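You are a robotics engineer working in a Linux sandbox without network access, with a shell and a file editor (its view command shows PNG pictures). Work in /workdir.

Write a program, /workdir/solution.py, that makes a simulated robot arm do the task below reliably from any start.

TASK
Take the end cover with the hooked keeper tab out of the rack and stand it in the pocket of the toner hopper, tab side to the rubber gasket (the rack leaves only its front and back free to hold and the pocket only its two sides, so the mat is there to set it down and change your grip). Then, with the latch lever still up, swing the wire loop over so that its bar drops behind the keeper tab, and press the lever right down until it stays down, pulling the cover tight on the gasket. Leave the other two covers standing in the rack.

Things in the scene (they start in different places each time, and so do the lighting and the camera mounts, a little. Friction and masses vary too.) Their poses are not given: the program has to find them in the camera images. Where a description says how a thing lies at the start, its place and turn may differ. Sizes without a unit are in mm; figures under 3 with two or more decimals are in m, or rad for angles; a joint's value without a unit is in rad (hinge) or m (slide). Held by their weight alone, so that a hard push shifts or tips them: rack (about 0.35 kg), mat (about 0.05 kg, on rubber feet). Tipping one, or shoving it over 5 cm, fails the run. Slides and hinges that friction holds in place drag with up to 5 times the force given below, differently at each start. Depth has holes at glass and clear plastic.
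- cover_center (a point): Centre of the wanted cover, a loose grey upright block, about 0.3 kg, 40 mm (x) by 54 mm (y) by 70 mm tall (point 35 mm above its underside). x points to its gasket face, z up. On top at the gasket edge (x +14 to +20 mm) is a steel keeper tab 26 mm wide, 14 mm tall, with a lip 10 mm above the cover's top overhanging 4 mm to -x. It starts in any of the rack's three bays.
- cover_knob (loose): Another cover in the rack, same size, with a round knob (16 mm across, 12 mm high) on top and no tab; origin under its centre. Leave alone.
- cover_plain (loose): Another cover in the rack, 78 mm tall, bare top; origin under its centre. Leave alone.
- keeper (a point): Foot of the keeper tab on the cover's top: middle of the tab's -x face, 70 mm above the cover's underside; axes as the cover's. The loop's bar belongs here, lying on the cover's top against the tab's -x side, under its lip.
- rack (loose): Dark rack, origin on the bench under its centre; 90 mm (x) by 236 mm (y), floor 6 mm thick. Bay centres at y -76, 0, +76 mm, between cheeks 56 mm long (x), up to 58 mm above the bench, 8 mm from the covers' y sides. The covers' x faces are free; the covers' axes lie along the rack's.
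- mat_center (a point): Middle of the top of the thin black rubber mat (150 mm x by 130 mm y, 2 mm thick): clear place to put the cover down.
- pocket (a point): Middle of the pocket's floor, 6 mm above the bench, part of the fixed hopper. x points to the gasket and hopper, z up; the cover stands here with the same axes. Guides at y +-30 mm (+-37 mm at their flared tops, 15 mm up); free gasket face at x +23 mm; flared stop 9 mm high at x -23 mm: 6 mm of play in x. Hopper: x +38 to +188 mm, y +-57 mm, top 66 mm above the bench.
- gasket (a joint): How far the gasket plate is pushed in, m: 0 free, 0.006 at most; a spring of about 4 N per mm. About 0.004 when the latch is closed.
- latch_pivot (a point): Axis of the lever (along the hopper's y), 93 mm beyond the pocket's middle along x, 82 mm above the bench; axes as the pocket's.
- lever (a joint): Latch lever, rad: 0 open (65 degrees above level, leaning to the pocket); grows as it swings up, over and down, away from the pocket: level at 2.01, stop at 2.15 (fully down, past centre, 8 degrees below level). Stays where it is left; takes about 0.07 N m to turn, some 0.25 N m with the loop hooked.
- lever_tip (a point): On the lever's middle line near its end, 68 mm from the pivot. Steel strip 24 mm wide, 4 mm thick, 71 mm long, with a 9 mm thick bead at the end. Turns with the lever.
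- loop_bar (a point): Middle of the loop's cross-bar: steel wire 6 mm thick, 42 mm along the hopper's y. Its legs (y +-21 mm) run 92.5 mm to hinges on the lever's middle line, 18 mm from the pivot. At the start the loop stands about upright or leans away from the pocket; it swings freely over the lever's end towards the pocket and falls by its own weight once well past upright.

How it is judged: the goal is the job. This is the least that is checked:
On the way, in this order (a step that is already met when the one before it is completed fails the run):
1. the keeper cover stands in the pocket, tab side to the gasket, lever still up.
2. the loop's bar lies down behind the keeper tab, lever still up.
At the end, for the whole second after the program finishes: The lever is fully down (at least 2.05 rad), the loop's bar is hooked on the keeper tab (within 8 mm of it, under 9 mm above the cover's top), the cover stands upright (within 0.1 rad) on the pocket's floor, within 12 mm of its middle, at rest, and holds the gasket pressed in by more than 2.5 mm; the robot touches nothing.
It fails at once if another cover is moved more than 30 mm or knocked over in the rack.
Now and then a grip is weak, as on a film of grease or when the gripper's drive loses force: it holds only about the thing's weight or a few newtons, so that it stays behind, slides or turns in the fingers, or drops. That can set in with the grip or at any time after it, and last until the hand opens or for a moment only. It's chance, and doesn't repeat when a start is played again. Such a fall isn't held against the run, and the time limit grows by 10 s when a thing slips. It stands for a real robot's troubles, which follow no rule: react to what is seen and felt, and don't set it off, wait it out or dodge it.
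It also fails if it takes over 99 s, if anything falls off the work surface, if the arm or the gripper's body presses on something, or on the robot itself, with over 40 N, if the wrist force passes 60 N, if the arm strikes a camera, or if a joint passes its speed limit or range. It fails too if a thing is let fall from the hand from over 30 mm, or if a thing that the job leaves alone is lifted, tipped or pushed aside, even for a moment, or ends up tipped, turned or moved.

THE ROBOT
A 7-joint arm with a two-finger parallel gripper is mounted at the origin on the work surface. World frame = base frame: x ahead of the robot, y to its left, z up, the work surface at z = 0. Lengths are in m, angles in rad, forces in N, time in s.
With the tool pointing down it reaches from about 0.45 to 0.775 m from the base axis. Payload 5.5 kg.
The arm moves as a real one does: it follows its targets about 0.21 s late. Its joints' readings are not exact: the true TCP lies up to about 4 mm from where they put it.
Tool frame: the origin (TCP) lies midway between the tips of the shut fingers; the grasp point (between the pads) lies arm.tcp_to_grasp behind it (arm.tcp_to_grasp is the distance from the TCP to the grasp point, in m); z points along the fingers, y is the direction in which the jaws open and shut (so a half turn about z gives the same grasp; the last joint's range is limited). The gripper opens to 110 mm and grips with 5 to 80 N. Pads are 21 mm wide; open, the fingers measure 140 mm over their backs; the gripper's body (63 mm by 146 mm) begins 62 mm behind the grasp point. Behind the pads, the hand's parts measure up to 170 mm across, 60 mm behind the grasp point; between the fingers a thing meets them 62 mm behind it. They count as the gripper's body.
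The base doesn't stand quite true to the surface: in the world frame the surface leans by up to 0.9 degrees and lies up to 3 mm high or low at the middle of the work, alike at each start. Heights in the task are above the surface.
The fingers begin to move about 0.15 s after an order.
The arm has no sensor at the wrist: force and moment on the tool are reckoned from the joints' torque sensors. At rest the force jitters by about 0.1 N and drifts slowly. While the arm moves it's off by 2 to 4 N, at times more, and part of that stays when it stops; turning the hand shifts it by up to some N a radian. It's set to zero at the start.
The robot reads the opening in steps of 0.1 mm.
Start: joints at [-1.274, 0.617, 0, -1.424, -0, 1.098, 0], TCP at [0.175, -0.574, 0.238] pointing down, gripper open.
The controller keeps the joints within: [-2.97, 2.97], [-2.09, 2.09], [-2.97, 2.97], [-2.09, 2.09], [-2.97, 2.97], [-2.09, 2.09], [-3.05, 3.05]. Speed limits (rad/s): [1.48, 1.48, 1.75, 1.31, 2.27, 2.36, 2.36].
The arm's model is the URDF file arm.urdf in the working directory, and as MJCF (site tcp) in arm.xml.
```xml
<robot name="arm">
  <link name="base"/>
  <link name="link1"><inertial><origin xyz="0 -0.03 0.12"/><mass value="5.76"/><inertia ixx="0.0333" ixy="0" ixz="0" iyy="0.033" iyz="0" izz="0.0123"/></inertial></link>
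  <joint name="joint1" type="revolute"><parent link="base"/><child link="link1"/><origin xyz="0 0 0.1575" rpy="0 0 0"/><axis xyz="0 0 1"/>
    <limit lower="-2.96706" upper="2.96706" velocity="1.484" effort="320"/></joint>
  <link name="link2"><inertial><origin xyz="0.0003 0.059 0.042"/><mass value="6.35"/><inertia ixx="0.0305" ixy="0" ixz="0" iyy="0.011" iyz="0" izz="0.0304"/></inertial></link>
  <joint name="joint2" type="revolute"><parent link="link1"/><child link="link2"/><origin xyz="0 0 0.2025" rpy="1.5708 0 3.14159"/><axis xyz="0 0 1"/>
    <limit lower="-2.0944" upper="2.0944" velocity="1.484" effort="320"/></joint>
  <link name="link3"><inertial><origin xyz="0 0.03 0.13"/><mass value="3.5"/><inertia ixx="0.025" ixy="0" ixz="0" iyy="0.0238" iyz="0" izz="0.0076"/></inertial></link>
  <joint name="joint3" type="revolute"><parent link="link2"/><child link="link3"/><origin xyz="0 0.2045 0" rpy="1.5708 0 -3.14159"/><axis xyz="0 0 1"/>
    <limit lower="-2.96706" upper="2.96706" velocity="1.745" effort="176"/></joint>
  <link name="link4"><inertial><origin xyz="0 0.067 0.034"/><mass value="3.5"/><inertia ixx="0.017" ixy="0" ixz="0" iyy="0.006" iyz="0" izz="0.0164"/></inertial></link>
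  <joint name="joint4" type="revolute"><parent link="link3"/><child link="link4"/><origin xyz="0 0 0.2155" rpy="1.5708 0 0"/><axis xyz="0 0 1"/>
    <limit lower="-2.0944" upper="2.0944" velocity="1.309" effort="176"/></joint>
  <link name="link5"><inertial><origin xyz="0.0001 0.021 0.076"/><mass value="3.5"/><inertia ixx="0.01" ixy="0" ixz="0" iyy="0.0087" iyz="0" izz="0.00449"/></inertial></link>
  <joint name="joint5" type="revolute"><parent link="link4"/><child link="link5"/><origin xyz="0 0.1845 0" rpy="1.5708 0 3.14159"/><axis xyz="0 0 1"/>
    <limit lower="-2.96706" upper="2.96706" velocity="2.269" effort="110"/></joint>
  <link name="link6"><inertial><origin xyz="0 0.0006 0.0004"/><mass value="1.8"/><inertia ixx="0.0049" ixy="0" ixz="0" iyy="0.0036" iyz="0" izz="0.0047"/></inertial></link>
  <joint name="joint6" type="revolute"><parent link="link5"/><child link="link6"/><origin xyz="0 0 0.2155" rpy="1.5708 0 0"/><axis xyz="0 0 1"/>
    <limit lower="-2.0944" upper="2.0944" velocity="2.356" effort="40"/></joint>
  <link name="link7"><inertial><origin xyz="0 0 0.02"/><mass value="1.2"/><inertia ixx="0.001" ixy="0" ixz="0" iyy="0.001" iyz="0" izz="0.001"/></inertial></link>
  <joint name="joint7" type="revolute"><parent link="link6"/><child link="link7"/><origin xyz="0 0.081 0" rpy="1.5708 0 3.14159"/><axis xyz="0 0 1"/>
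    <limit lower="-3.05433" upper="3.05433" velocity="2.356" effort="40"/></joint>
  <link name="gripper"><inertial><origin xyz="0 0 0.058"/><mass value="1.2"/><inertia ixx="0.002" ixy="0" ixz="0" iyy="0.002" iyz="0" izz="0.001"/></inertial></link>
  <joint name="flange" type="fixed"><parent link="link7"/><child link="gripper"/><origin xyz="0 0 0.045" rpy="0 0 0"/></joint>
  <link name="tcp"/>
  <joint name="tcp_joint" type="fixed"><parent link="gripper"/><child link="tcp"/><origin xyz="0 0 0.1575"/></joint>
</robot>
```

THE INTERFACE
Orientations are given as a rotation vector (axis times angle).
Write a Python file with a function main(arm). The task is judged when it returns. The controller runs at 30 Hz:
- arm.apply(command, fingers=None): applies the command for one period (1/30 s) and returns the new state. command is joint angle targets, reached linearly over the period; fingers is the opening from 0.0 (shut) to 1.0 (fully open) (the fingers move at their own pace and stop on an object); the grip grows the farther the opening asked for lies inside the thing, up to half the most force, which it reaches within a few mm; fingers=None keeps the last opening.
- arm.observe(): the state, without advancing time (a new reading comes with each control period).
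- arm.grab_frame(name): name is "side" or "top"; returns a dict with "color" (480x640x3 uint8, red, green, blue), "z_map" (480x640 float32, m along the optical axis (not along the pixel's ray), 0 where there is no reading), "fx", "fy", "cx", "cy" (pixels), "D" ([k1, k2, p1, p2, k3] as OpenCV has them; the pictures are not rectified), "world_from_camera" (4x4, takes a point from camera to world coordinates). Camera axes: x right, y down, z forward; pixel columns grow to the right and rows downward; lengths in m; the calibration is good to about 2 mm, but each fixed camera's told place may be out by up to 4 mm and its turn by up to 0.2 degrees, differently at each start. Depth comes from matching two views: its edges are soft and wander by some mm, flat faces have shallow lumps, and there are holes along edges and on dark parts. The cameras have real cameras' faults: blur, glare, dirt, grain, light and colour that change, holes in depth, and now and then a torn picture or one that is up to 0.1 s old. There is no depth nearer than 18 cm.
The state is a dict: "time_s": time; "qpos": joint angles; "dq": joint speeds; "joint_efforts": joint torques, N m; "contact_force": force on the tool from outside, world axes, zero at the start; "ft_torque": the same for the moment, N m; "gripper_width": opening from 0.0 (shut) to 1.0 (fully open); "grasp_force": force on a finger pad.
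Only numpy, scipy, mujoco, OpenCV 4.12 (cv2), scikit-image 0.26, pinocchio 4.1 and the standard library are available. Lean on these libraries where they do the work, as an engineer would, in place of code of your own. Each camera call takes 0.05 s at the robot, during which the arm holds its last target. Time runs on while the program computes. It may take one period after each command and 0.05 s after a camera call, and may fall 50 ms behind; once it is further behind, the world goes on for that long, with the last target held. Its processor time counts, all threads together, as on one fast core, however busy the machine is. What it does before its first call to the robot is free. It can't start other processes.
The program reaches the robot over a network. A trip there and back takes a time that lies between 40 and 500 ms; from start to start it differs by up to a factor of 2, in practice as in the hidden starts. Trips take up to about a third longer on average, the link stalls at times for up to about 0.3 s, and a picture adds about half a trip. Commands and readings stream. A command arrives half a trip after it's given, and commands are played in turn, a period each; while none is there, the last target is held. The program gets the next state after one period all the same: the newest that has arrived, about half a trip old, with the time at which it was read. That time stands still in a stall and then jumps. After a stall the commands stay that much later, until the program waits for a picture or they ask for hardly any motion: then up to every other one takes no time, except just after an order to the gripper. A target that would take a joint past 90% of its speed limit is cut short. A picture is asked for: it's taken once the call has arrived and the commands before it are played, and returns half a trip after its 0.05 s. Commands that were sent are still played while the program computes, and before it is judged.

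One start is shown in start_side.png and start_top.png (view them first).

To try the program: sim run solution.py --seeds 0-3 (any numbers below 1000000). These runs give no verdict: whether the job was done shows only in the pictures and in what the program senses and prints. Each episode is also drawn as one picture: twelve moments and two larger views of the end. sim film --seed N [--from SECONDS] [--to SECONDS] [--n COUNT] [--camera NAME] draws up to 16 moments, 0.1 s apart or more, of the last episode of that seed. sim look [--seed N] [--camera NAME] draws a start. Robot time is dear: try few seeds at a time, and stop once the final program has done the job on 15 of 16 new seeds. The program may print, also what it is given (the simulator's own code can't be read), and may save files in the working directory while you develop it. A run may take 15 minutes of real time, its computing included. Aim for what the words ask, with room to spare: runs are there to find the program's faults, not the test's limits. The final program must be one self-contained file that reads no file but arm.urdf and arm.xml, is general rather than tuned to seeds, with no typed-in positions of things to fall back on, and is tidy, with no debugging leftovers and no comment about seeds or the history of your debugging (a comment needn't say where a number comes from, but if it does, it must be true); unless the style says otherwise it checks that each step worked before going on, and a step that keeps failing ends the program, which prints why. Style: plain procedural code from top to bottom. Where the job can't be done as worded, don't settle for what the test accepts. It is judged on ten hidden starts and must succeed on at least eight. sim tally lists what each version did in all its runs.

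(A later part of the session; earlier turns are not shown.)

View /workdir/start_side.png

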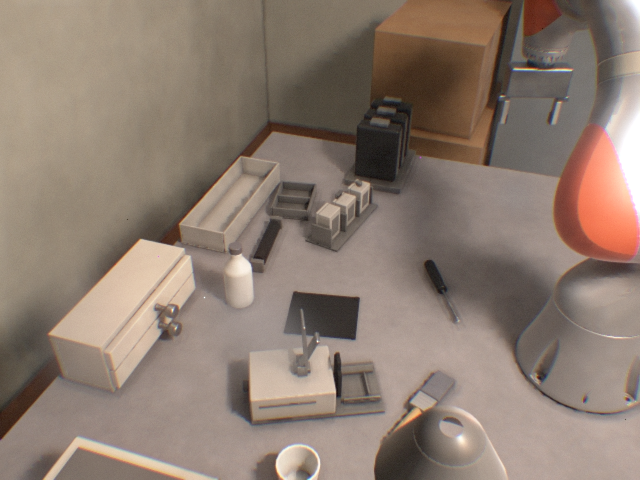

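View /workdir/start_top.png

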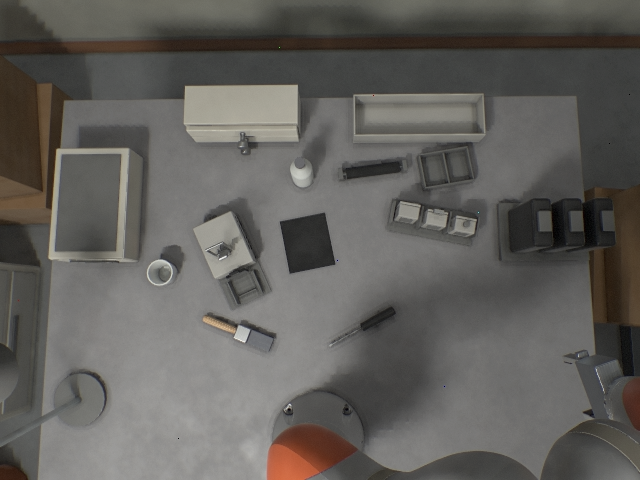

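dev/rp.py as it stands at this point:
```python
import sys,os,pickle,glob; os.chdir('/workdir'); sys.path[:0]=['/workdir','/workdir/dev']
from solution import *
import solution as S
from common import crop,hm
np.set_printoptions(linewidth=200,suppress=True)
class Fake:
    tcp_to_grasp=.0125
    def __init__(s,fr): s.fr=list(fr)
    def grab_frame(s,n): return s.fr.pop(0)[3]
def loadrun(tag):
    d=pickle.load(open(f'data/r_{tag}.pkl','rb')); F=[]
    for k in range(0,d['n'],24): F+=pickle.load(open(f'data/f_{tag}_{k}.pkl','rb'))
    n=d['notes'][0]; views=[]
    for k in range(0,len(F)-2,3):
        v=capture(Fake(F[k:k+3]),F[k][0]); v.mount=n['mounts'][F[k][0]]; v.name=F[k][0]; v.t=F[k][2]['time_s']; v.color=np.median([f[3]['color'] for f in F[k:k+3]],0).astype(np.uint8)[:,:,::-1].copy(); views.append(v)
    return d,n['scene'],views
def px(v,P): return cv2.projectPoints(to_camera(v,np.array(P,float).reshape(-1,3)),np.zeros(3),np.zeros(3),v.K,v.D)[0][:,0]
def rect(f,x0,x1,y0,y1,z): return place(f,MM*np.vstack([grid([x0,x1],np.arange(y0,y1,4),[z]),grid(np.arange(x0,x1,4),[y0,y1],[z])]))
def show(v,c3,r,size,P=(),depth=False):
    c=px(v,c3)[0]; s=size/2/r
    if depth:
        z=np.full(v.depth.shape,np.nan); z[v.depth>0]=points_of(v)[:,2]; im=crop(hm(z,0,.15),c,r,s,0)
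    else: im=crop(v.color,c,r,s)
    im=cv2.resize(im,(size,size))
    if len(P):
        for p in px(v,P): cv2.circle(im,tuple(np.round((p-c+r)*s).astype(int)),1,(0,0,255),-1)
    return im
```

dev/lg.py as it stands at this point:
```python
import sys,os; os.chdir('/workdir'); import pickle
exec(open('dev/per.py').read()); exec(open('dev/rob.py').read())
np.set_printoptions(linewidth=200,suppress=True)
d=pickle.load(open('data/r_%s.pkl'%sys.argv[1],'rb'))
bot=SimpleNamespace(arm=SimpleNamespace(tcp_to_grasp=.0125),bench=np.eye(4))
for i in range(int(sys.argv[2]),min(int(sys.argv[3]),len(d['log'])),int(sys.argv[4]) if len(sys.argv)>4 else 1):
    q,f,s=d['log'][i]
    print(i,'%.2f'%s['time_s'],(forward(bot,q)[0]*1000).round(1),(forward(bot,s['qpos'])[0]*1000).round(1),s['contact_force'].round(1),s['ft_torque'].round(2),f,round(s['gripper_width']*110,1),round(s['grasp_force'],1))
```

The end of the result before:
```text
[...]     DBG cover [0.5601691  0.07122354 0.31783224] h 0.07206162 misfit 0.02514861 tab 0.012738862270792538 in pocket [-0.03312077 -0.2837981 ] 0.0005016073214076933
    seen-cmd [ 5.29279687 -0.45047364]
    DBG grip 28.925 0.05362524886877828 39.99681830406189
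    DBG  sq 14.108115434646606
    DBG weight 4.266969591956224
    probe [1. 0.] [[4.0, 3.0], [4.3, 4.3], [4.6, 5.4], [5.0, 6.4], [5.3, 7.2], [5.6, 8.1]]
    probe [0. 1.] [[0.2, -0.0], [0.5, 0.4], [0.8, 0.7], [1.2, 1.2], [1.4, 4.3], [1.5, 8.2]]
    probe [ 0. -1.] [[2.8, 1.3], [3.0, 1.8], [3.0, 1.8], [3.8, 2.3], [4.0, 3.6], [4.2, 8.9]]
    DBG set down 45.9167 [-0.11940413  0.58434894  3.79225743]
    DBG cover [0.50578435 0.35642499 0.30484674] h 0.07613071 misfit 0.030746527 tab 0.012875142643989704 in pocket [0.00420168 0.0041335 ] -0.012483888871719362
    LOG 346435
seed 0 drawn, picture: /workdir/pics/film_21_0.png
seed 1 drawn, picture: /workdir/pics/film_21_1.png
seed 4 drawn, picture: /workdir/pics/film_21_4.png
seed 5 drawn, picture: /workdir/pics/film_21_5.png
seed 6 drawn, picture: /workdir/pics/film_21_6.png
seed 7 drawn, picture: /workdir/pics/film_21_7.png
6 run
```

```bash
cd /workdir; cat > dev/t5.py <<'E'
from rp import *
truth={'364172':(5.4,-4),'349128':(3.3,-3),'349772':(6.5,-4),'358047':(4.9,-4),'386098':(5.4,-1.75),'346435':(3.3,-1.3)}
ims=[]
for tag,(gx,gy) in truth.items():
    d,sc,V=loadrun(tag); top,side,hand=V[:3]
    L=localise(sc.pocket,points_of(side))/MM
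    f=(L[:,0]>50)&(L[:,0]<175)&(abs(L[:,1]-57)<12)&(L[:,2]>18)&(L[:,2]<55)
    t=(L[:,0]>120)&(L[:,0]<178)&(abs(L[:,1])<48)&(abs(L[:,2]-66)<6)
    sl=np.polyfit(L[f,0]-113,L[f,1],1)
    Lt=localise(sc.pocket,points_of(top))/MM
    tt=(Lt[:,0]>48)&(Lt[:,0]<178)&(abs(Lt[:,1])<48)&(abs(Lt[:,2]-66)<6)
    print(tag,'truth dx %.1f dy %.1f'%(gx-3,gy),'face y %.1f slope %.3f'%(np.median(L[f,1])-57,sl[0]),'top z %.1f %.1f'%(np.median(L[t,2])-66,np.median(Lt[tt,2])-66),'yaw %.2f'%sc.pocket[2])
    bot=SimpleNamespace(arm=Fake([]),bench=d['notes'][0]['bench'])
    F=pickle.load(open(f'data/f_{tag}_0.pkl','rb'))
    p,ax=forward(bot,F[8][2]['qpos']); H=(points_of(hand)-p)@ax/MM; fc=np.sign((hand.mount[:3,3]-p)@ax)
    a=(abs(H[:,0]*fc[0]-25)<6)&(abs(H[:,1])<62)&(H[:,2]<-70)&(H[:,2]>-128)
    c=np.linalg.lstsq(np.c_[H[a,1],H[a,2]+98,np.ones(a.sum())],H[a,0],rcond=None)[0]
    b=(abs(H[:,1]*fc[1]-73)<6)&(abs(H[:,0])<18)&(H[:,2]<-70)&(H[:,2]>-128)
    c2=np.linalg.lstsq(np.c_[H[b,0],H[b,2]+98,np.ones(b.sum())],H[b,1],rcond=None)[0]
    print('    facing',fc,'x face',c.round(3),'y face',c2.round(3),'yaw',np.arctan2(ax[1,0],ax[0,0]).round(2))
    box=np.vstack([grid([-25,25],[-73,73],np.arange(-134,-62,4)),grid([-25,25],np.arange(-73,73,4),[-134.5,-62]),grid(np.arange(-25,25,4),[-73,73],[-134.5,-62]),grid([-10.5,10.5],[-70,-55,55,70],np.arange(12.5,-50,-6))])*MM@ax.T+p
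    ims.append(np.vstack([show(hand,p+[0,0,.06],85,640,box)]))
cv2.imwrite('pics/a.png',np.vstack([np.hstack(ims[:3]),np.hstack(ims[3:])]))
E
python dev/t5.py
```

View /workdir/pics/a.png

```text
364172 truth dx 2.4 dy -4.0 face y -3.6 slope 0.002 top z 0.4 0.2 yaw 0.21
    facing [ 1.  1. -1.] x face [-0.003 -0.001 24.967] y face [-0.06  -0.029 73.   ] yaw 2.7
349128 truth dx 0.3 dy -3.0 face y -3.2 slope -0.009 top z -0.6 -0.8 yaw 0.63
    facing [-1.  1. -1.] x face [  0.003  -0.01  -25.04 ] y face [-0.012  0.041 73.131] yaw -2.15
349772 truth dx 3.5 dy -4.0 face y -2.4 slope 0.018 top z -0.3 0.4 yaw 0.23
    facing [-1.  1. -1.] x face [  0.012   0.003 -25.133] y face [-0.036 -0.04  72.688] yaw -2.12
358047 truth dx 1.9 dy -4.0 face y -3.3 slope -0.006 top z 0.4 0.5 yaw 0.33
    facing [-1.  1. -1.] x face [  0.027   0.001 -24.951] y face [ 0.022 -0.04  72.974] yaw -1.99
386098 truth dx 2.4 dy -1.8 face y -2.3 slope -0.009 top z 0.3 0.7 yaw 0.37
    facing [-1.  1. -1.] x face [  0.01    0.012 -25.063] y face [-0.051  0.027 73.079] yaw -2.15
346435 truth dx 0.3 dy -1.3 face y -1.9 slope -0.021 top z 0.1 0.0 yaw 0.32
    facing [-1.  1. -1.] x face [  0.015   0.02  -24.951] y face [-0.017 -0.025 72.89 ] yaw -1.92
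```

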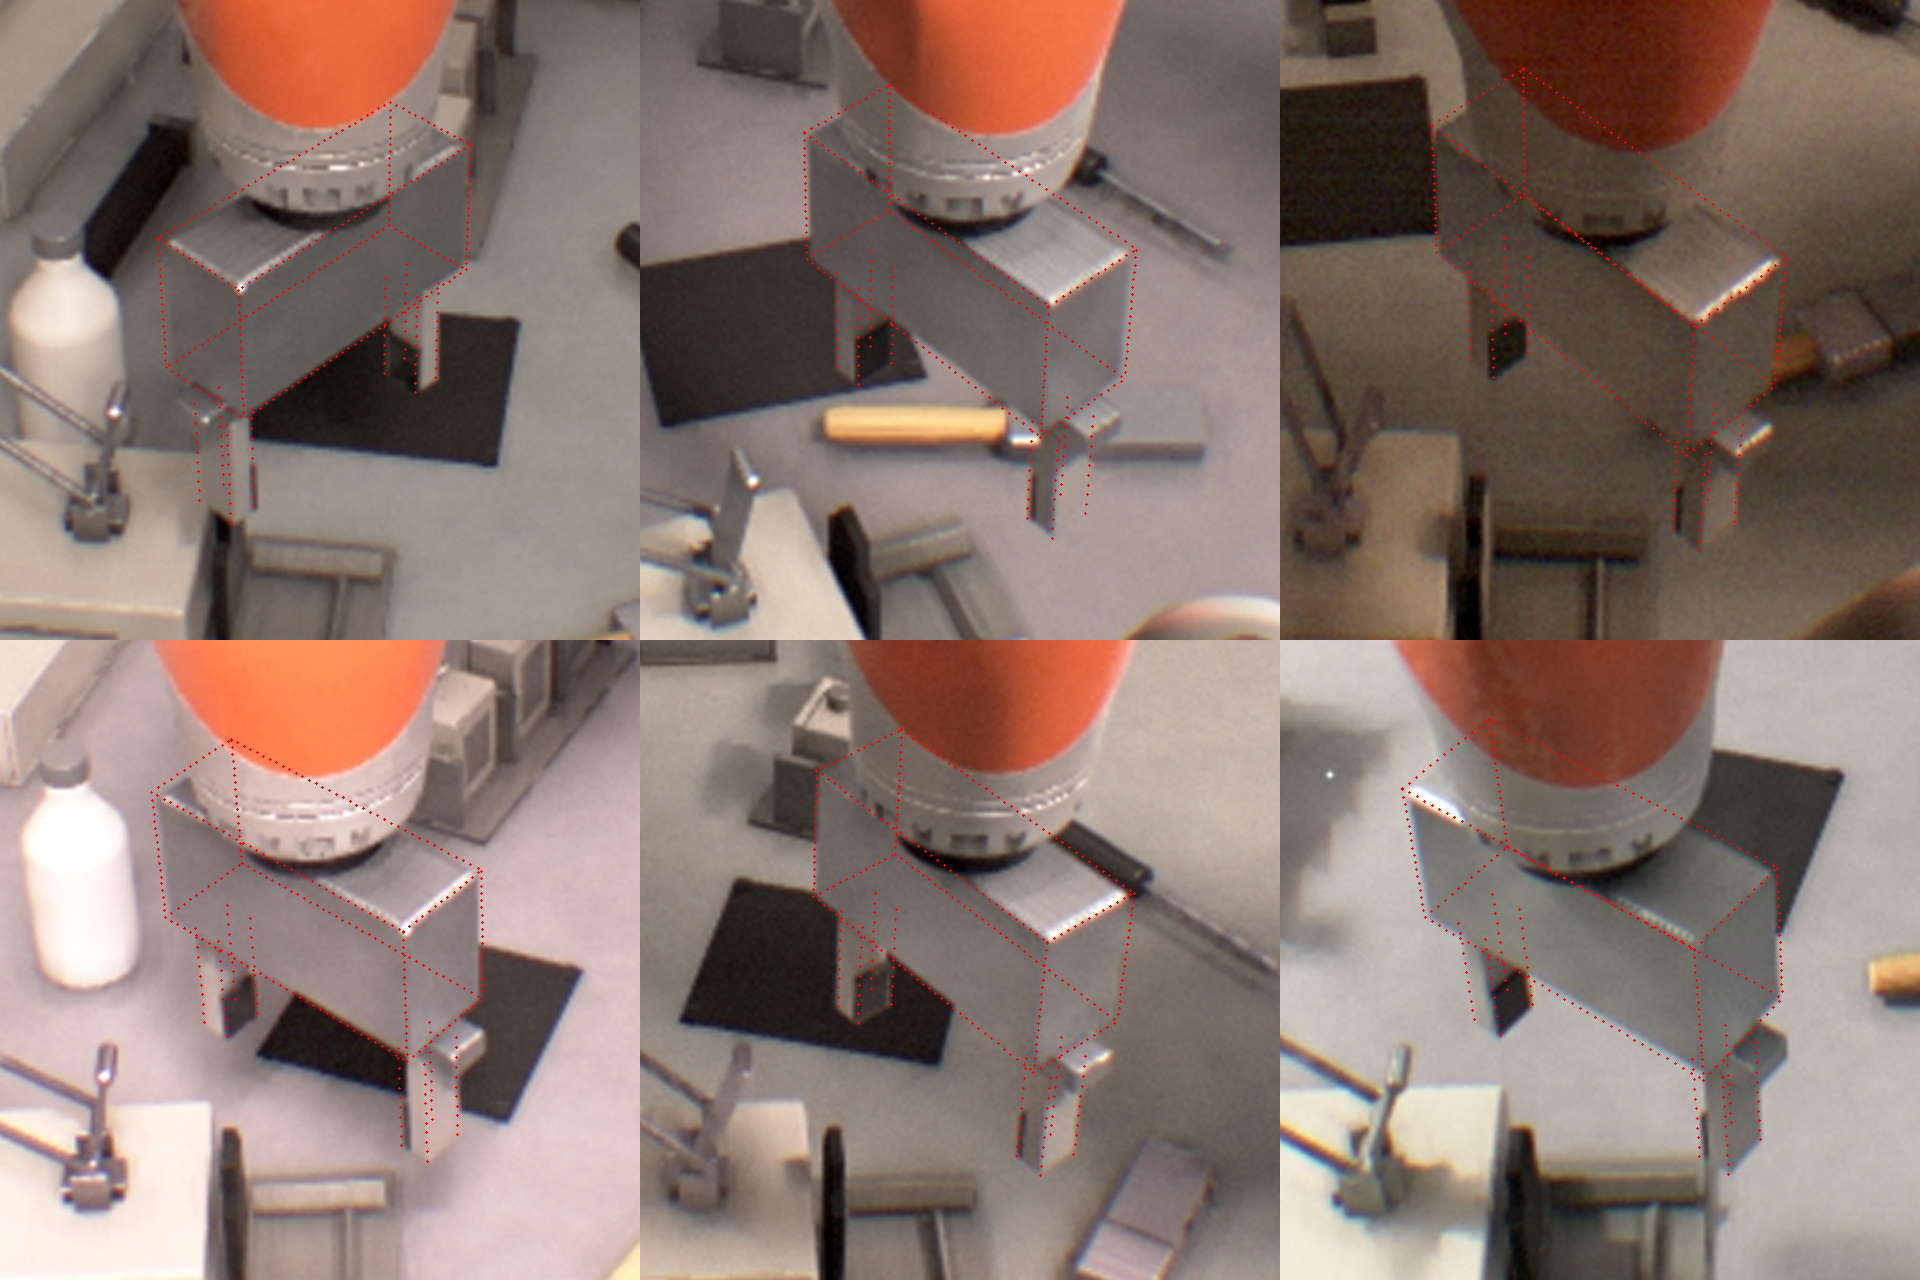

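```bash
cd /workdir; python dev/lg.py 358047 235 440 4 | cut -c1-160; python dev/lg.py 358803 1440 1520 2 | cut -c1-120
cat > dev/t6.py <<'E'
from rp import *
ims=[]
for tag in('358803','372065'):
    d,sc,V=loadrun(tag)
    pk=sc.pocket.copy(); pk[:2]=place(pk,[0,-.003])
    for k in (1,6,7,8,9):
        v=V[k]
        ang=np.arange(-.2,2.4,.02)
        s=np.array([depth_agreement(v,pk,on_lever(a,np.arange(34,69,4)*MM),np.array([-8,0,8])*MM) for a in ang])
        lev=ang[s.argmax()]; w=s>0.8*s.max()
        le=np.arange(-2.2,1.8,.02)
        s2=np.array([depth_agreement(v,pk,on_loop(lev,a,np.arange(28,93,4)*MM),np.array([-21,21])*MM) for a in le]); w2=s2>.8*s2.max()
        print(tag,k,'lever %.2f %.2f [%.2f %.2f]'%(lev,s.max(),ang[w].min(),ang[w].max()),'loop %.2f %.2f [%.2f %.2f]'%(le[s2.argmax()],s2.max(),le[w2].min(),le[w2].max()), 'at down',s2[np.argmin(abs(le+1.78))].round(2))
        ims.append(show(v,place(pk,[.07,0,.1]),75,380,depth=True))
cv2.imwrite('pics/a.png',np.vstack([np.hstack(ims[:5]),np.hstack(ims[5:])]))
E
python dev/t6.py
```

View /workdir/pics/a.png

```text
235 11.04 [ 542.1 -166.7   47.2] [ 542.1 -166.7   47.2] [ 1.5 -6.2  1.1] [-1.81 -0.66 -1.28] None 43.7 0.0
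239 11.18 [ 542.1 -166.7   47.2] [ 542.1 -166.7   47.2] [ 1.7 -6.2  0.8] [-1.87 -0.64 -1.29] None 39.7 39.9
243 11.32 [ 542.1 -166.7   47.2] [ 542.1 -166.7   47.2] [ 2.2 -6.2  0.4] [-1.88 -0.74 -1.28] None 39.8 15.1
247 11.45 [ 542.1 -166.7   47.2] [ 542.1 -166.7   47.2] [ 2.1 -6.1  0.3] [-1.86 -0.75 -1.29] 0.3593924310983135 39.8 12.2
251 11.59 [ 542.1 -166.7   47.2] [ 542.1 -166.7   47.2] [ 2.2 -6.1  0.3] [-1.86 -0.75 -1.29] 0.3593924310983135 39.8 12.2
255 11.71 [ 542.1 -166.7   47.2] [ 542.1 -166.7   47.2] [ 2.1 -6.1  0.3] [-1.83 -0.76 -1.27] 0.3593924310983135 39.8 10.6
259 11.85 [ 542.1 -166.7   47.2] [ 542.1 -166.7   47.2] [ 2.  -6.1  0.3] [-1.86 -0.7  -1.27] 0.3593924310983135 39.8 10.6
263 11.97 [ 542.1 -166.7   47.2] [ 542.1 -166.7   47.2] [ 2.1 -6.   0.3] [-1.84 -0.72 -1.28] None 39.8 10.6
267 12.11 [ 542.1 -166.7   47.2] [ 542.1 -166.7   47.2] [ 2.2 -6.1  0.3] [-1.87 -0.73 -1.28] None 39.8 10.6
271 12.25 [ 542.1 -166.7   47.2] [ 542.1 -166.7   47.2] [ 2.2 -6.1  0.2] [-1.87 -0.74 -1.28] None 39.8 10.6
275 12.38 [ 542.1 -166.7   47.2] [ 542.1 -166.7   47.2] [ 2.1 -6.1  0.3] [-1.86 -0.72 -1.28] None 39.8 10.6
279 12.53 [ 542.1 -166.7   48.1] [ 542.1 -166.7   47.2] [ 2.1 -6.1  0.1] [-1.86 -0.7  -1.28] None 39.8 10.6
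283 12.66 [ 542.1 -166.6   53.3] [ 542.1 -166.7   47.2] [ 2.4 -6.3 -1.3] [-1.91 -0.74 -1.28] None 39.8 10.6
287 12.78 [ 542.1 -166.5   59.2] [ 542.  -166.6   47.9] [ 0.6 -5.8 -3.4] [-1.64 -0.37 -1.11] None 39.8 10.6
291 12.92 [ 542.1 -166.5   61. ] [ 541.9 -166.6   51.7] [ 1.8 -6.5 -4.1] [-1.92 -0.58 -1.33] None 39.8 10.6
295 13.05 [ 542.1 -166.5   61. ] [ 542.  -166.5   56.5] [ 0.9 -6.5 -4.5] [-2.03 -0.08 -1.27] None 39.8 10.6
299 13.18 [ 542.1 -166.5   61. ] [ 542.  -166.5   59.4] [ 1.2 -7.6 -4.8] [-2.36 -0.13 -1.49] None 39.8 10.6
303 13.32 [ 542.1 -166.5   61. ] [ 542.  -166.5   60.5] [ 2.6 -8.  -4.9] [-2.49 -0.6  -1.68] None 39.8 10.6
307 13.43 [ 542.1 -166.5   61. ] [ 542.  -166.5   60.8] [ 1.7 -8.3 -5.3] [-2.63 -0.25 -1.67] None 39.8 10.6
311 13.59 [ 537.7 -165.6   61. ] [ 542.  -166.4   60.9] [ 1.8 -8.  -5.5] [-2.54 -0.24 -1.62] None 39.8 10.6
315 13.71 [ 526.5 -163.5   61. ] [ 541.8 -166.4   60.9] [ 2.  -7.6 -5.9] [-2.43 -0.16 -1.51] None 39.8 10.6
319 13.85 [ 511.  -160.4   60.9] [ 538.4 -165.8   60.9] [ 3.6 -8.3 -3.9] [-2.49 -0.92 -1.74] None 39.8 10.6
323 13.98 [ 493.9 -156.8   60.8] [ 529.8 -164.1   60.9] [ 2.8 -7.5 -1.9] [-2.05 -1.06 -1.5 ] None 39.8 10.6
327 14.12 [ 477.9 -153.4   60.7] [ 515.7 -161.3   60.8] [ 1.9 -6.9 -3.5] [-2.05 -0.59 -1.4 ] None 39.8 10.6
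331 14.25 [ 465.4 -150.7   60.7] [ 501.  -158.3   60.7] [ 2.2 -6.3 -4.3] [-1.88 -0.54 -1.3 ] None 39.8 10.6
335 14.38 [ 459.1 -149.3   60.6] [ 486.1 -155.2   60.6] [ 1.8 -6.2 -3.6] [-1.83 -0.67 -1.32] None 39.8 10.6
339 14.52 [ 458.9 -146.1   60.6] [ 471.9 -152.1   60.6] [ 0.3 -5.8 -2.6] [-1.7  -0.52 -1.19] None 39.8 10.6
343 14.65 [ 458.8 -133.7   60.4] [ 463.5 -150.2   60.5] [ 1.3 -6.6 -4. ] [-1.96 -0.53 -1.35] None 39.8 10.6
347 14.78 [ 458.6 -113.7   60.1] [ 460.4 -147.1   60.5] [ 0.1 -9.2 -2.3] [-2.42 -0.39 -1.55] None 39.8 10.6
351 14.93 [459.4 -88.7  60. ] [ 459.2 -136.3   60.4] [ 1.  -9.9 -3.2] [-2.64 -0.41 -1.66] None 39.8 10.6
355 15.05 [463.4 -61.   60. ] [ 459.  -120.5   60.1] [ 0.2 -8.2 -3.1] [-2.26 -0.2  -1.35] None 39.8 10.6
359 15.19 [471.6 -33.7  59.7] [459.9 -96.6  60. ] [-0.3 -8.1 -2.9] [-2.23 -0.22 -1.31] None 39.8 10.6
363 15.26 [481.9  -8.9  59.4] [461.3 -84.   60. ] [ 2.2 -6.1 -4.8] [-1.84 -0.65 -1.26] None 39.8 10.6
367 15.45 [491.6  11.8  59.1] [469.  -47.   59.7] [ 2.1 -5.5 -3.4] [-2.14 -0.55 -1.39] None 39.8 10.6
371 15.58 [498.5  26.7  58.9] [474.  -30.   59.5] [ 2.2 -6.6 -4. ] [-1.8  -0.83 -1.23] None 39.8 10.6
375 15.71 [501.6  33.9  58.8] [481.3 -12.2  59.3] [ 2.1 -6.7 -3.9] [-1.97 -0.65 -1.23] None 39.8 10.6
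379 15.86 [501.8  34.2  57.1] [490.8   9.   59. ] [ 1.9 -5.1 -3.1] [-1.46 -0.54 -0.91] None 39.8 10.6
383 15.98 [501.8  34.2  52.2] [496.7  22.5  58.8] [ 3.5 -6.4 -3.1] [-2.02 -1.09 -1.38] None 39.8 10.6
387 16.12 [501.8  34.1  48.4] [500.   30.3  58.5] [ 3.1 -6.1 -3.1] [-1.94 -0.92 -1.26] None 39.8 10.6
391 16.24 [501.8  34.1  48.2] [501.2  33.   56.5] [ 4.6 -7.6 -5.4] [-2.65 -1.15 -1.63] None 39.8 10.6
395 16.39 [501.8  34.1  48.2] [501.6  33.8  52.3] [ 3.4 -7.5 -4. ] [-2.3  -1.03 -1.44] None 39.8 10.6
399 16.51 [501.8  34.1  48.2] [501.6  34.   49.8] [ 4.7 -8.  -3.2] [-2.29 -1.54 -1.7 ] None 39.8 10.6
403 16.65 [501.8  34.1  48.2] [501.7  34.1  48.6] [ 3.8 -5.5 -2.2] [-1.37 -1.38 -1.26] None 39.8 10.6
407 16.79 [501.8  34.1  48. ] [501.7  34.1  48.2] [ 3.3 -6.6 -1.8] [-1.67 -1.22 -1.3 ] None 39.8 10.6
411 16.93 [501.8  34.1  46.4] [501.7  34.1  48.1] [ 2.9 -6.6 -1.3] [-1.59 -1.15 -1.23] None 39.8 10.6
415 17.06 [501.8  34.1  44. ] [501.7  34.1  47.8] [ 2.  -7.3 -2.2] [-1.96 -0.75 -1.16] None 39.8 10.6
419 17.18 [501.8  34.   41.7] [501.7  34.1  46.7] [ 3.  -5.9 -1.8] [-1.45 -1.11 -1.15] None 39.8 10.6
423 17.32 [501.8  34.   40.1] [501.7  34.   44.8] [ 2.5 -5.5 -3.4] [-1.58 -0.81 -1.04] None 39.8 10.6
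427 17.45 [501.8  34.   39.9] [501.7  34.   42.6] [ 2.7 -7.  -4.2] [-2.14 -0.8  -1.25] None 39.8 10.6
431 17.57 [501.8  34.   39.9] [501.7  34.   41.1] [ 3.2 -7.1 -4.5] [-2.22 -0.94 -1.37] None 39.8 10.6
435 17.70 [501.8  34.   39.9] [501.7  34.   40.4] [-2.5 -6.3 15.5] [-2.08  0.23 -1.17] None 39.8 10.8
439 17.85 [501.8  34.   39.9] [501.7  34.   40.3] [-4.  -6.6 19.3] [-2.27  0.67 -1.19] None 39.8 10.8
1440 54.42 [659.2 335.1  81.3] [659.1 335.   82.2] [-5.9 -3.2 11.8] [-0.65  1.26 -0.05] None 0.4 5.8
1442 54.48 [659.2 335.1  81.1] [659.1 335.   82.1] [-6.3 -3.6 13.1] [-0.7   1.36 -0.05] None 0.4 6.5
1444 54.56 [659.2 335.1  81. ] [659.1 335.   82.1] [-6.8 -4.1 14.8] [-0.78  1.51 -0.08] None 0.4 7.3
1446 54.62 [659.2 335.1  80.9] [659.1 335.   82. ] [-7.4 -4.5 16.4] [-0.83  1.64 -0.1 ] None 0.4 8.1
1448 54.70 [659.2 335.1  80.7] [659.1 335.   81.9] [-8.2 -4.9 18.1] [-0.89  1.76 -0.09] None 0.4 8.9
1450 54.76 [659.2 335.1  80.6] [659.1 335.   81.8] [-9.3 -5.  19.4] [-0.97  1.84 -0.06] None 0.4 9.6
1452 54.83 [659.2 335.1  83. ] [659.1 335.   81.8] [-10.   -5.1  21.1] [-1.02  1.93 -0.06] None 0.4 10.4
1454 54.89 [659.1 335.2  89.2] [659.1 335.1  81.7] [-10.1  -5.4  22.4] [-1.09  2.08 -0.08] None 0.4 11.1
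1456 54.96 [659.1 335.4 100.5] [659.  335.   81.9] [-8.6 -4.7 15.1] [-0.86  1.64 -0.06] None 0.4 7.4
1458 55.02 [659.1 335.6 115.7] [659.  335.1  82.8] [-0.6 -0.4 -0.4] [ 0.09 -0.13 -0.01] None 0.4 0.0
1460 55.09 [659.  335.9 133.3] [659.  335.1  86. ] [-0.8 -1.3 -2.9] [ 0.05  0.03 -0.06] None 0.4 0.0
1462 55.16 [659.  336.1 152.2] [659.  335.2  92.8] [-0.   0.2 -2.6] [-0.    0.06  0.03] None 0.4 0.0
1464 55.23 [658.9 336.4 171.1] [659.1 335.4 103.2] [-1.2  0.6 -1. ] [ 0.01 -0.11  0.1 ] None 0.4 0.0
1466 55.29 [658.8 336.7 188.7] [659.2 335.7 116.6] [-0.   0.9 -2.1] [-0.03  0.07  0.06] None 0.4 0.0
1468 55.36 [658.8 336.9 203.9] [659.3 336.  132.4] [ 0.4  0.  -1.6] [-0.01  0.06  0.01] None 0.4 0.0
1470 55.42 [658.8 337.1 215.2] [659.4 336.3 149.3] [-0.6  0.3 -2. ] [-0.04  0.1   0.03] None 0.4 0.0
1472 55.50 [658.7 337.1 221.4] [659.5 336.7 168.6] [ 0.1 -0.9 -0.5] [ 0.04  0.07 -0.07] None 0.4 0.0
1474 55.57 [658.7 336.8 222.3] [659.5 336.9 184.5] [0.7 0.3 0.7] [-0.    0.04 -0.  ] None 0.4 0.0
1476 55.62 [658.6 334.1 222.3] [659.4 337.1 196.5] [0.7 0.1 1.2] [-0.    0.06 -0.  ] None 0.4 0.0
1478 55.69 [658.5 328.8 222.4] [659.3 337.2 206.9] [ 0.1 -0.   1.2] [ 0.02  0.06 -0.02] None 0.4 0.0
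1480 55.76 [658.1 321.1 222.5] [659.2 336.8 213.6] [ 0.3 -0.5  2. ] [ 0.11 -0.03 -0.09] None 0.4 0.0
1482 55.83 [657.5 311.  222.7] [658.9 335.4 217.5] [1.8 0.6 2.4] [ 0.13 -0.03 -0.08] None 0.4 0.0
1484 55.86 [656.6 298.5 222.8] [658.8 334.  218.7] [ 0.3 -0.4  1.7] [ 0.18 -0.05 -0.11] None 0.4 0.0
1486 55.86 [655.2 283.9 223. ] [658.8 334.  218.7] [ 0.3 -0.4  1.7] [ 0.18 -0.05 -0.11] None 0.4 0.0
1488 56.02 [653.2 267.1 223.3] [658.1 320.  221.7] [ 0.3 -1.4 -1.2] [-0.03  0.11 -0.06] None 0.4 0.0
1490 56.09 [650.4 248.3 223.6] [657.9 314.  222.2] [-0.5 -0.9  2. ] [-0.01 -0.17  0.04] None 0.4 0.0
1492 56.14 [646.7 227.7 223.8] [657.6 310.5 222.5] [ 1.   1.4 -0.6] [0.06 0.08 0.02] None 0.4 0.0
1494 56.23 [642.  205.6 224.1] [656.9 302.4 222.6] [ 1.   3.7 -0.3] [0.07 0.03 0.09] None 0.4 0.0
1496 56.30 [636.  182.2 224.5] [655.9 290.6 222.9] [ 0.2  2.4 -1.4] [0.07 0.07 0.07] None 0.4 0.0
1498 56.37 [628.8 157.8 224.8] [654.6 276.9 223.1] [-1.   0.9  0.2] [ 0.13 -0.11  0.02] None 0.4 0.0
1500 56.42 [620.2 132.8 225.1] [652.9 262.9 223.4] [-1.   2.7 -1.5] [0.01 0.01 0.14] None 0.4 0.0
1502 56.49 [610.2 107.6 225.5] [650.2 244.6 223.7] [1.2 2.8 1.5] [ 0.06 -0.14  0.1 ] None 0.4 0.0
1504 56.56 [598.9  82.7 225.8] [646.6 224.5 224. ] [ 1.6  1.7 -0.2] [0.05 0.03 0.02] None 0.4 0.0
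1506 56.62 [586.4  58.4 226.1] [641.9 202.7 224.4] [ 0.4  1.1 -0.7] [0.05 0.   0.03] None 0.4 0.0
1508 56.69 [573.   35.2 226.4] [636.  179.7 224.7] [ 0.2  0.  -0.4] [ 0.09 -0.03 -0.04] None 0.4 0.0
1510 56.74 [558.9  13.3 226.7] [630.7 161.7 225. ] [ 1.2  0.2 -0.8] [0.03 0.05 0.01] None 0.4 0.0
1512 56.83 [544.4  -6.8 226.9] [620.3 131.1 225.5] [ 1.8 -0.5 -0.4] [ 0.05  0.02 -0.06] None 0.4 0.0
1514 56.89 [530.  -25.  227.2] [610.4 106.4 225.8] [ 0.7  1.1 -0.5] [-0.03 -0.05  0.07] None 0.4 0.0
1516 56.96 [516.1 -41.  227.4] [599.3  81.9 226.2] [ 2.  -1.8  0.3] [ 0.06 -0.01 -0.1 ] None 0.4 0.0
1518 57.02 [503.2 -54.7 227.5] [587.   58.1 226.5] [ 0.8 -1.1 -0.7] [ 0.02  0.03 -0.04] None 0.4 0.0
358803 1 lever 2.32 0.86 [0.06 2.38] loop -1.78 0.71 [-1.86 1.78] at down 0.71
358803 6 lever 2.32 0.92 [0.10 2.38] loop 1.74 0.72 [-1.84 1.78] at down 0.68
358803 7 lever 2.32 0.91 [0.08 2.38] loop 1.76 0.73 [-1.86 1.78] at down 0.69
358803 8 lever 1.12 0.91 [1.06 2.38] loop -1.80 0.85 [-1.90 -1.78] at down 0.81
358803 9 lever 2.14 0.98 [2.08 2.20] loop -1.56 0.95 [-1.66 -1.54] at down 0.75
372065 1 lever 2.34 0.83 [0.08 2.38] loop -1.76 0.71 [-1.84 1.78] at down 0.7
372065 6 lever 2.32 0.84 [0.10 2.38] loop -1.80 0.72 [-1.84 1.78] at down 0.69
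372065 7 lever 2.30 0.86 [0.08 2.38] loop -1.78 0.72 [-1.82 1.78] at down 0.72
372065 8 lever 2.32 0.85 [1.12 2.38] loop -1.50 0.75 [-1.82 1.78] at down 0.7
372065 9 lever 2.14 0.96 [2.08 2.20] loop -1.60 0.91 [-1.86 -1.58] at down 0.77
```

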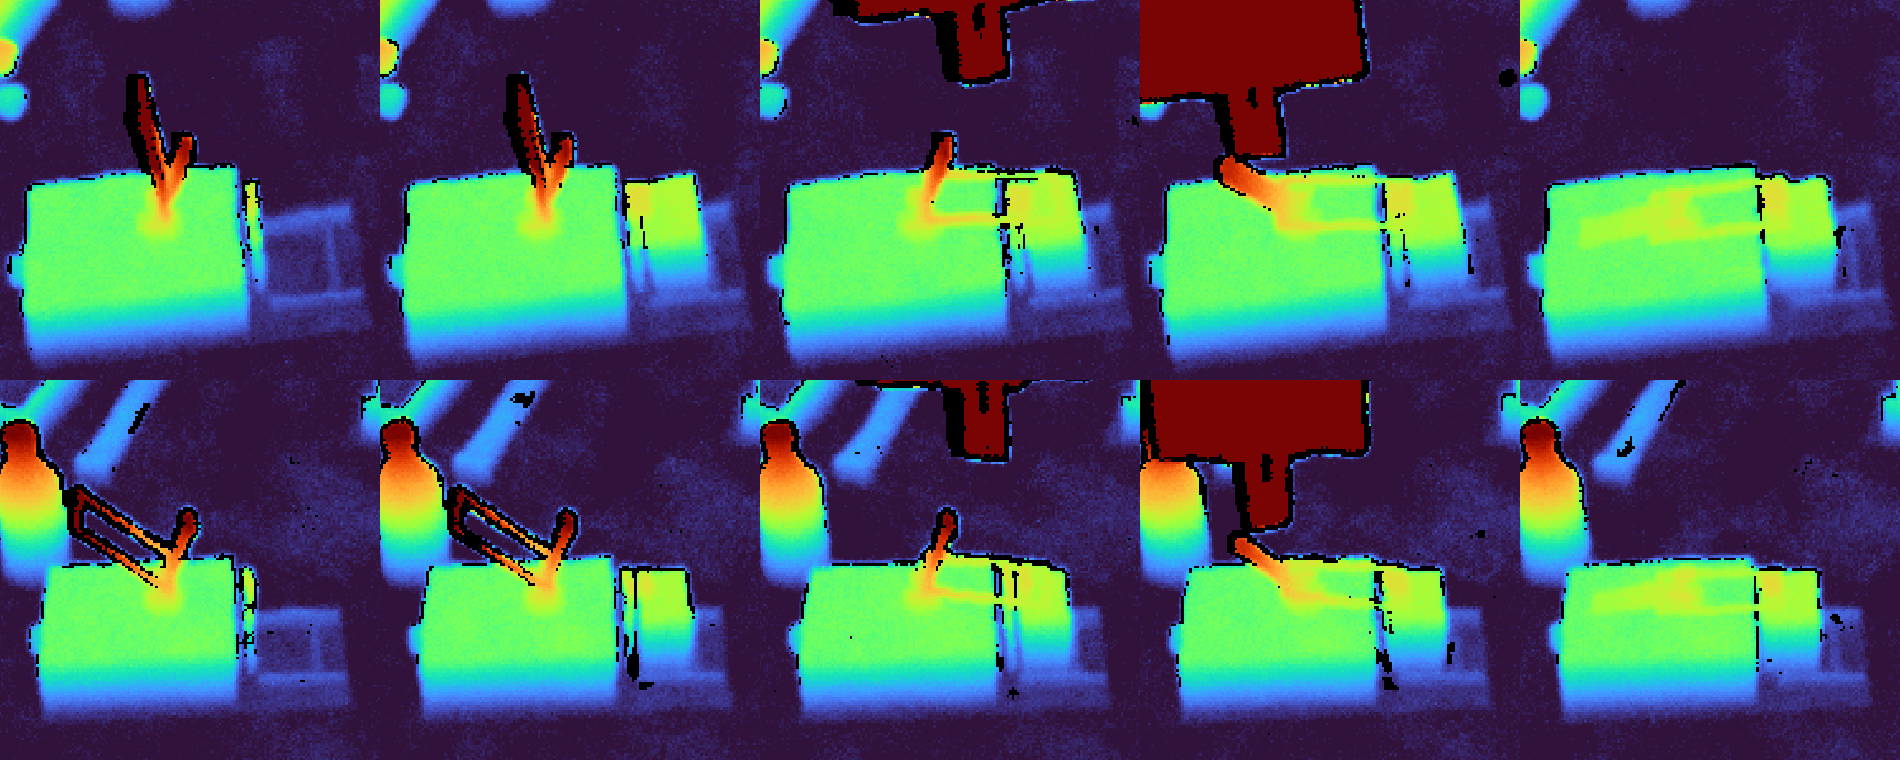

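```bash
cd /workdir; cat > dev/t6.py <<'E'
from rp import *
def commonest(angles,width):
    if len(angles)<8: return None,0
    near=abs(angles[:,None]-angles)<width
    b=near[near.sum(1).argmax()]
    return np.median(angles[b]),b.sum()
def read(views,pk):
    p=localise(pk,np.vstack([points_of(v) for v in views]))
    p=p[(abs(p[:,1])<27*MM)&(p[:,0]>42*MM)&(p[:,0]<.2)&(p[:,2]>71*MM)&(p[:,2]<.2)]
    dx,dz=(p[:,[0,2]]-PIVOT).T; r=np.hypot(dx,dz)
    m=(abs(p[:,1])<11*MM)&(r>42*MM)&(r<72*MM)
    lever,n=commonest(LEVER_OPEN-np.arctan2(dz[m],dx[m]),.1); lever=lever
    dx,dz=(p[:,[0,2]]-on_lever(lever,HINGE_RADIUS)).T; r=np.hypot(dx,dz)
    m=(abs(p[:,1])>16*MM)&(r>28*MM)&(r<96*MM)&(p[:,2]>75*MM)
    lean,n2=commonest(np.arctan2(dx[m],dz[m]),.12)
    m=(r>80*MM)&(r<100*MM)&(p[:,2]>100*MM)
    bar,n3=commonest(np.arctan2(dx[m],dz[m]),.12)
    return 'lever %.2f (%d) lean %s (%d) bar %s (%d)'%(lever,n,lean and round(lean,2),n2,bar and round(bar,2),n3)
def fix(v,sc):
    L=localise(sc.pocket,points_of(v))/MM
    f=(L[:,0]>50)&(L[:,0]<175)&(abs(L[:,1]-57)<12)&(L[:,2]>18)&(L[:,2]<55)
    pk=sc.pocket.copy(); pk[:2]=place(pk,[0,(np.median(L[f,1])-57)*MM]); return pk
for tag in('358803','372065','364172','349128','349772','358047','386098','346435'):
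    d,sc,V=loadrun(tag); pk=fix(V[1],sc)
    print(tag,'top',read(V[:1],sc.pocket))
    for k in ((1,6,7,8,9) if len(V)>9 else (1,)):
        print(tag,k,read([V[k]],pk))
    if len(V)>9:
        print('  top',read([V[10]],sc.pocket))
        for k,p in((5,sc.pocket),(6,pk),(9,pk),(10,sc.pocket)):
            f=fit_outline(V[k],np.r_[place(p,[.003,0]),p[2]],(-20,20,-27,27,76)); print('   ',V[k].name,(localise(p,f[:2])/MM).round(1),round(f[2]-p[2],3))
E
python dev/t6.py
```

```text
358803 top lever 0.10 (25) lean 0.2 (26) bar 0.16 (11)
358803 1 lever 0.09 (62) lean 0.09 (75) bar 0.1 (54)
358803 6 lever 0.09 (63) lean 0.09 (88) bar 0.09 (58)
358803 7 lever 0.09 (65) lean -1.89 (50) bar None (0)
358803 8 lever 1.12 (136) lean -1.9 (88) bar 0.09 (137)
358803 9 lever 2.14 (145) lean -1.59 (123) bar None (0)
  top lever 2.13 (84) lean -1.59 (70) bar None (0)
    top [6.  4.4] -0.035
    side [2.9 3.8] 0.036
    side [7.4 5.5] -0.006
    top [9.8 3.3] -0.121
372065 top lever 0.11 (30) lean 1.03 (54) bar 1.0 (24)
372065 1 lever 0.09 (53) lean 0.83 (32) bar 0.79 (34)
372065 6 lever 0.10 (50) lean 0.83 (18) bar 0.79 (28)
372065 7 lever 0.09 (54) lean -1.93 (17) bar None (0)
372065 8 lever 1.13 (61) lean -1.87 (63) bar 0.08 (109)
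372065 9 lever 2.13 (105) lean -1.62 (88) bar None (0)
  top lever 2.12 (80) lean -1.61 (64) bar None (0)
    top [-0.1  2.1] -0.003
    side [0.6 4.8] 0.009
    side [6.7 5.3] -0.009
    top [7.9 2.7] -0.005
364172 top lever 0.25 (26) lean 1.14 (67) bar 1.13 (34)
364172 1 lever 0.23 (40) lean 0.94 (43) bar 0.92 (45)
349128 top lever 0.25 (22) lean 1.11 (59) bar 1.04 (39)
349128 1 lever 0.25 (94) lean 0.93 (68) bar 0.91 (65)
349772 top lever 0.14 (23) lean 0.3 (23) bar 0.24 (9)
349772 1 lever 0.17 (69) lean 0.27 (123) bar 0.23 (92)
358047 top lever 0.25 (27) lean 1.16 (72) bar 1.14 (32)
358047 1 lever 0.26 (37) lean 0.97 (61) bar 0.94 (65)
386098 top lever 0.14 (26) lean 0.98 (64) bar 0.97 (27)
386098 1 lever 0.19 (67) lean 0.85 (69) bar 0.81 (59)
346435 top lever 0.15 (23) lean 1.02 (22) bar 0.98 (29)
346435 1 lever 0.10 (62) lean 0.83 (119) bar 0.78 (82)
```

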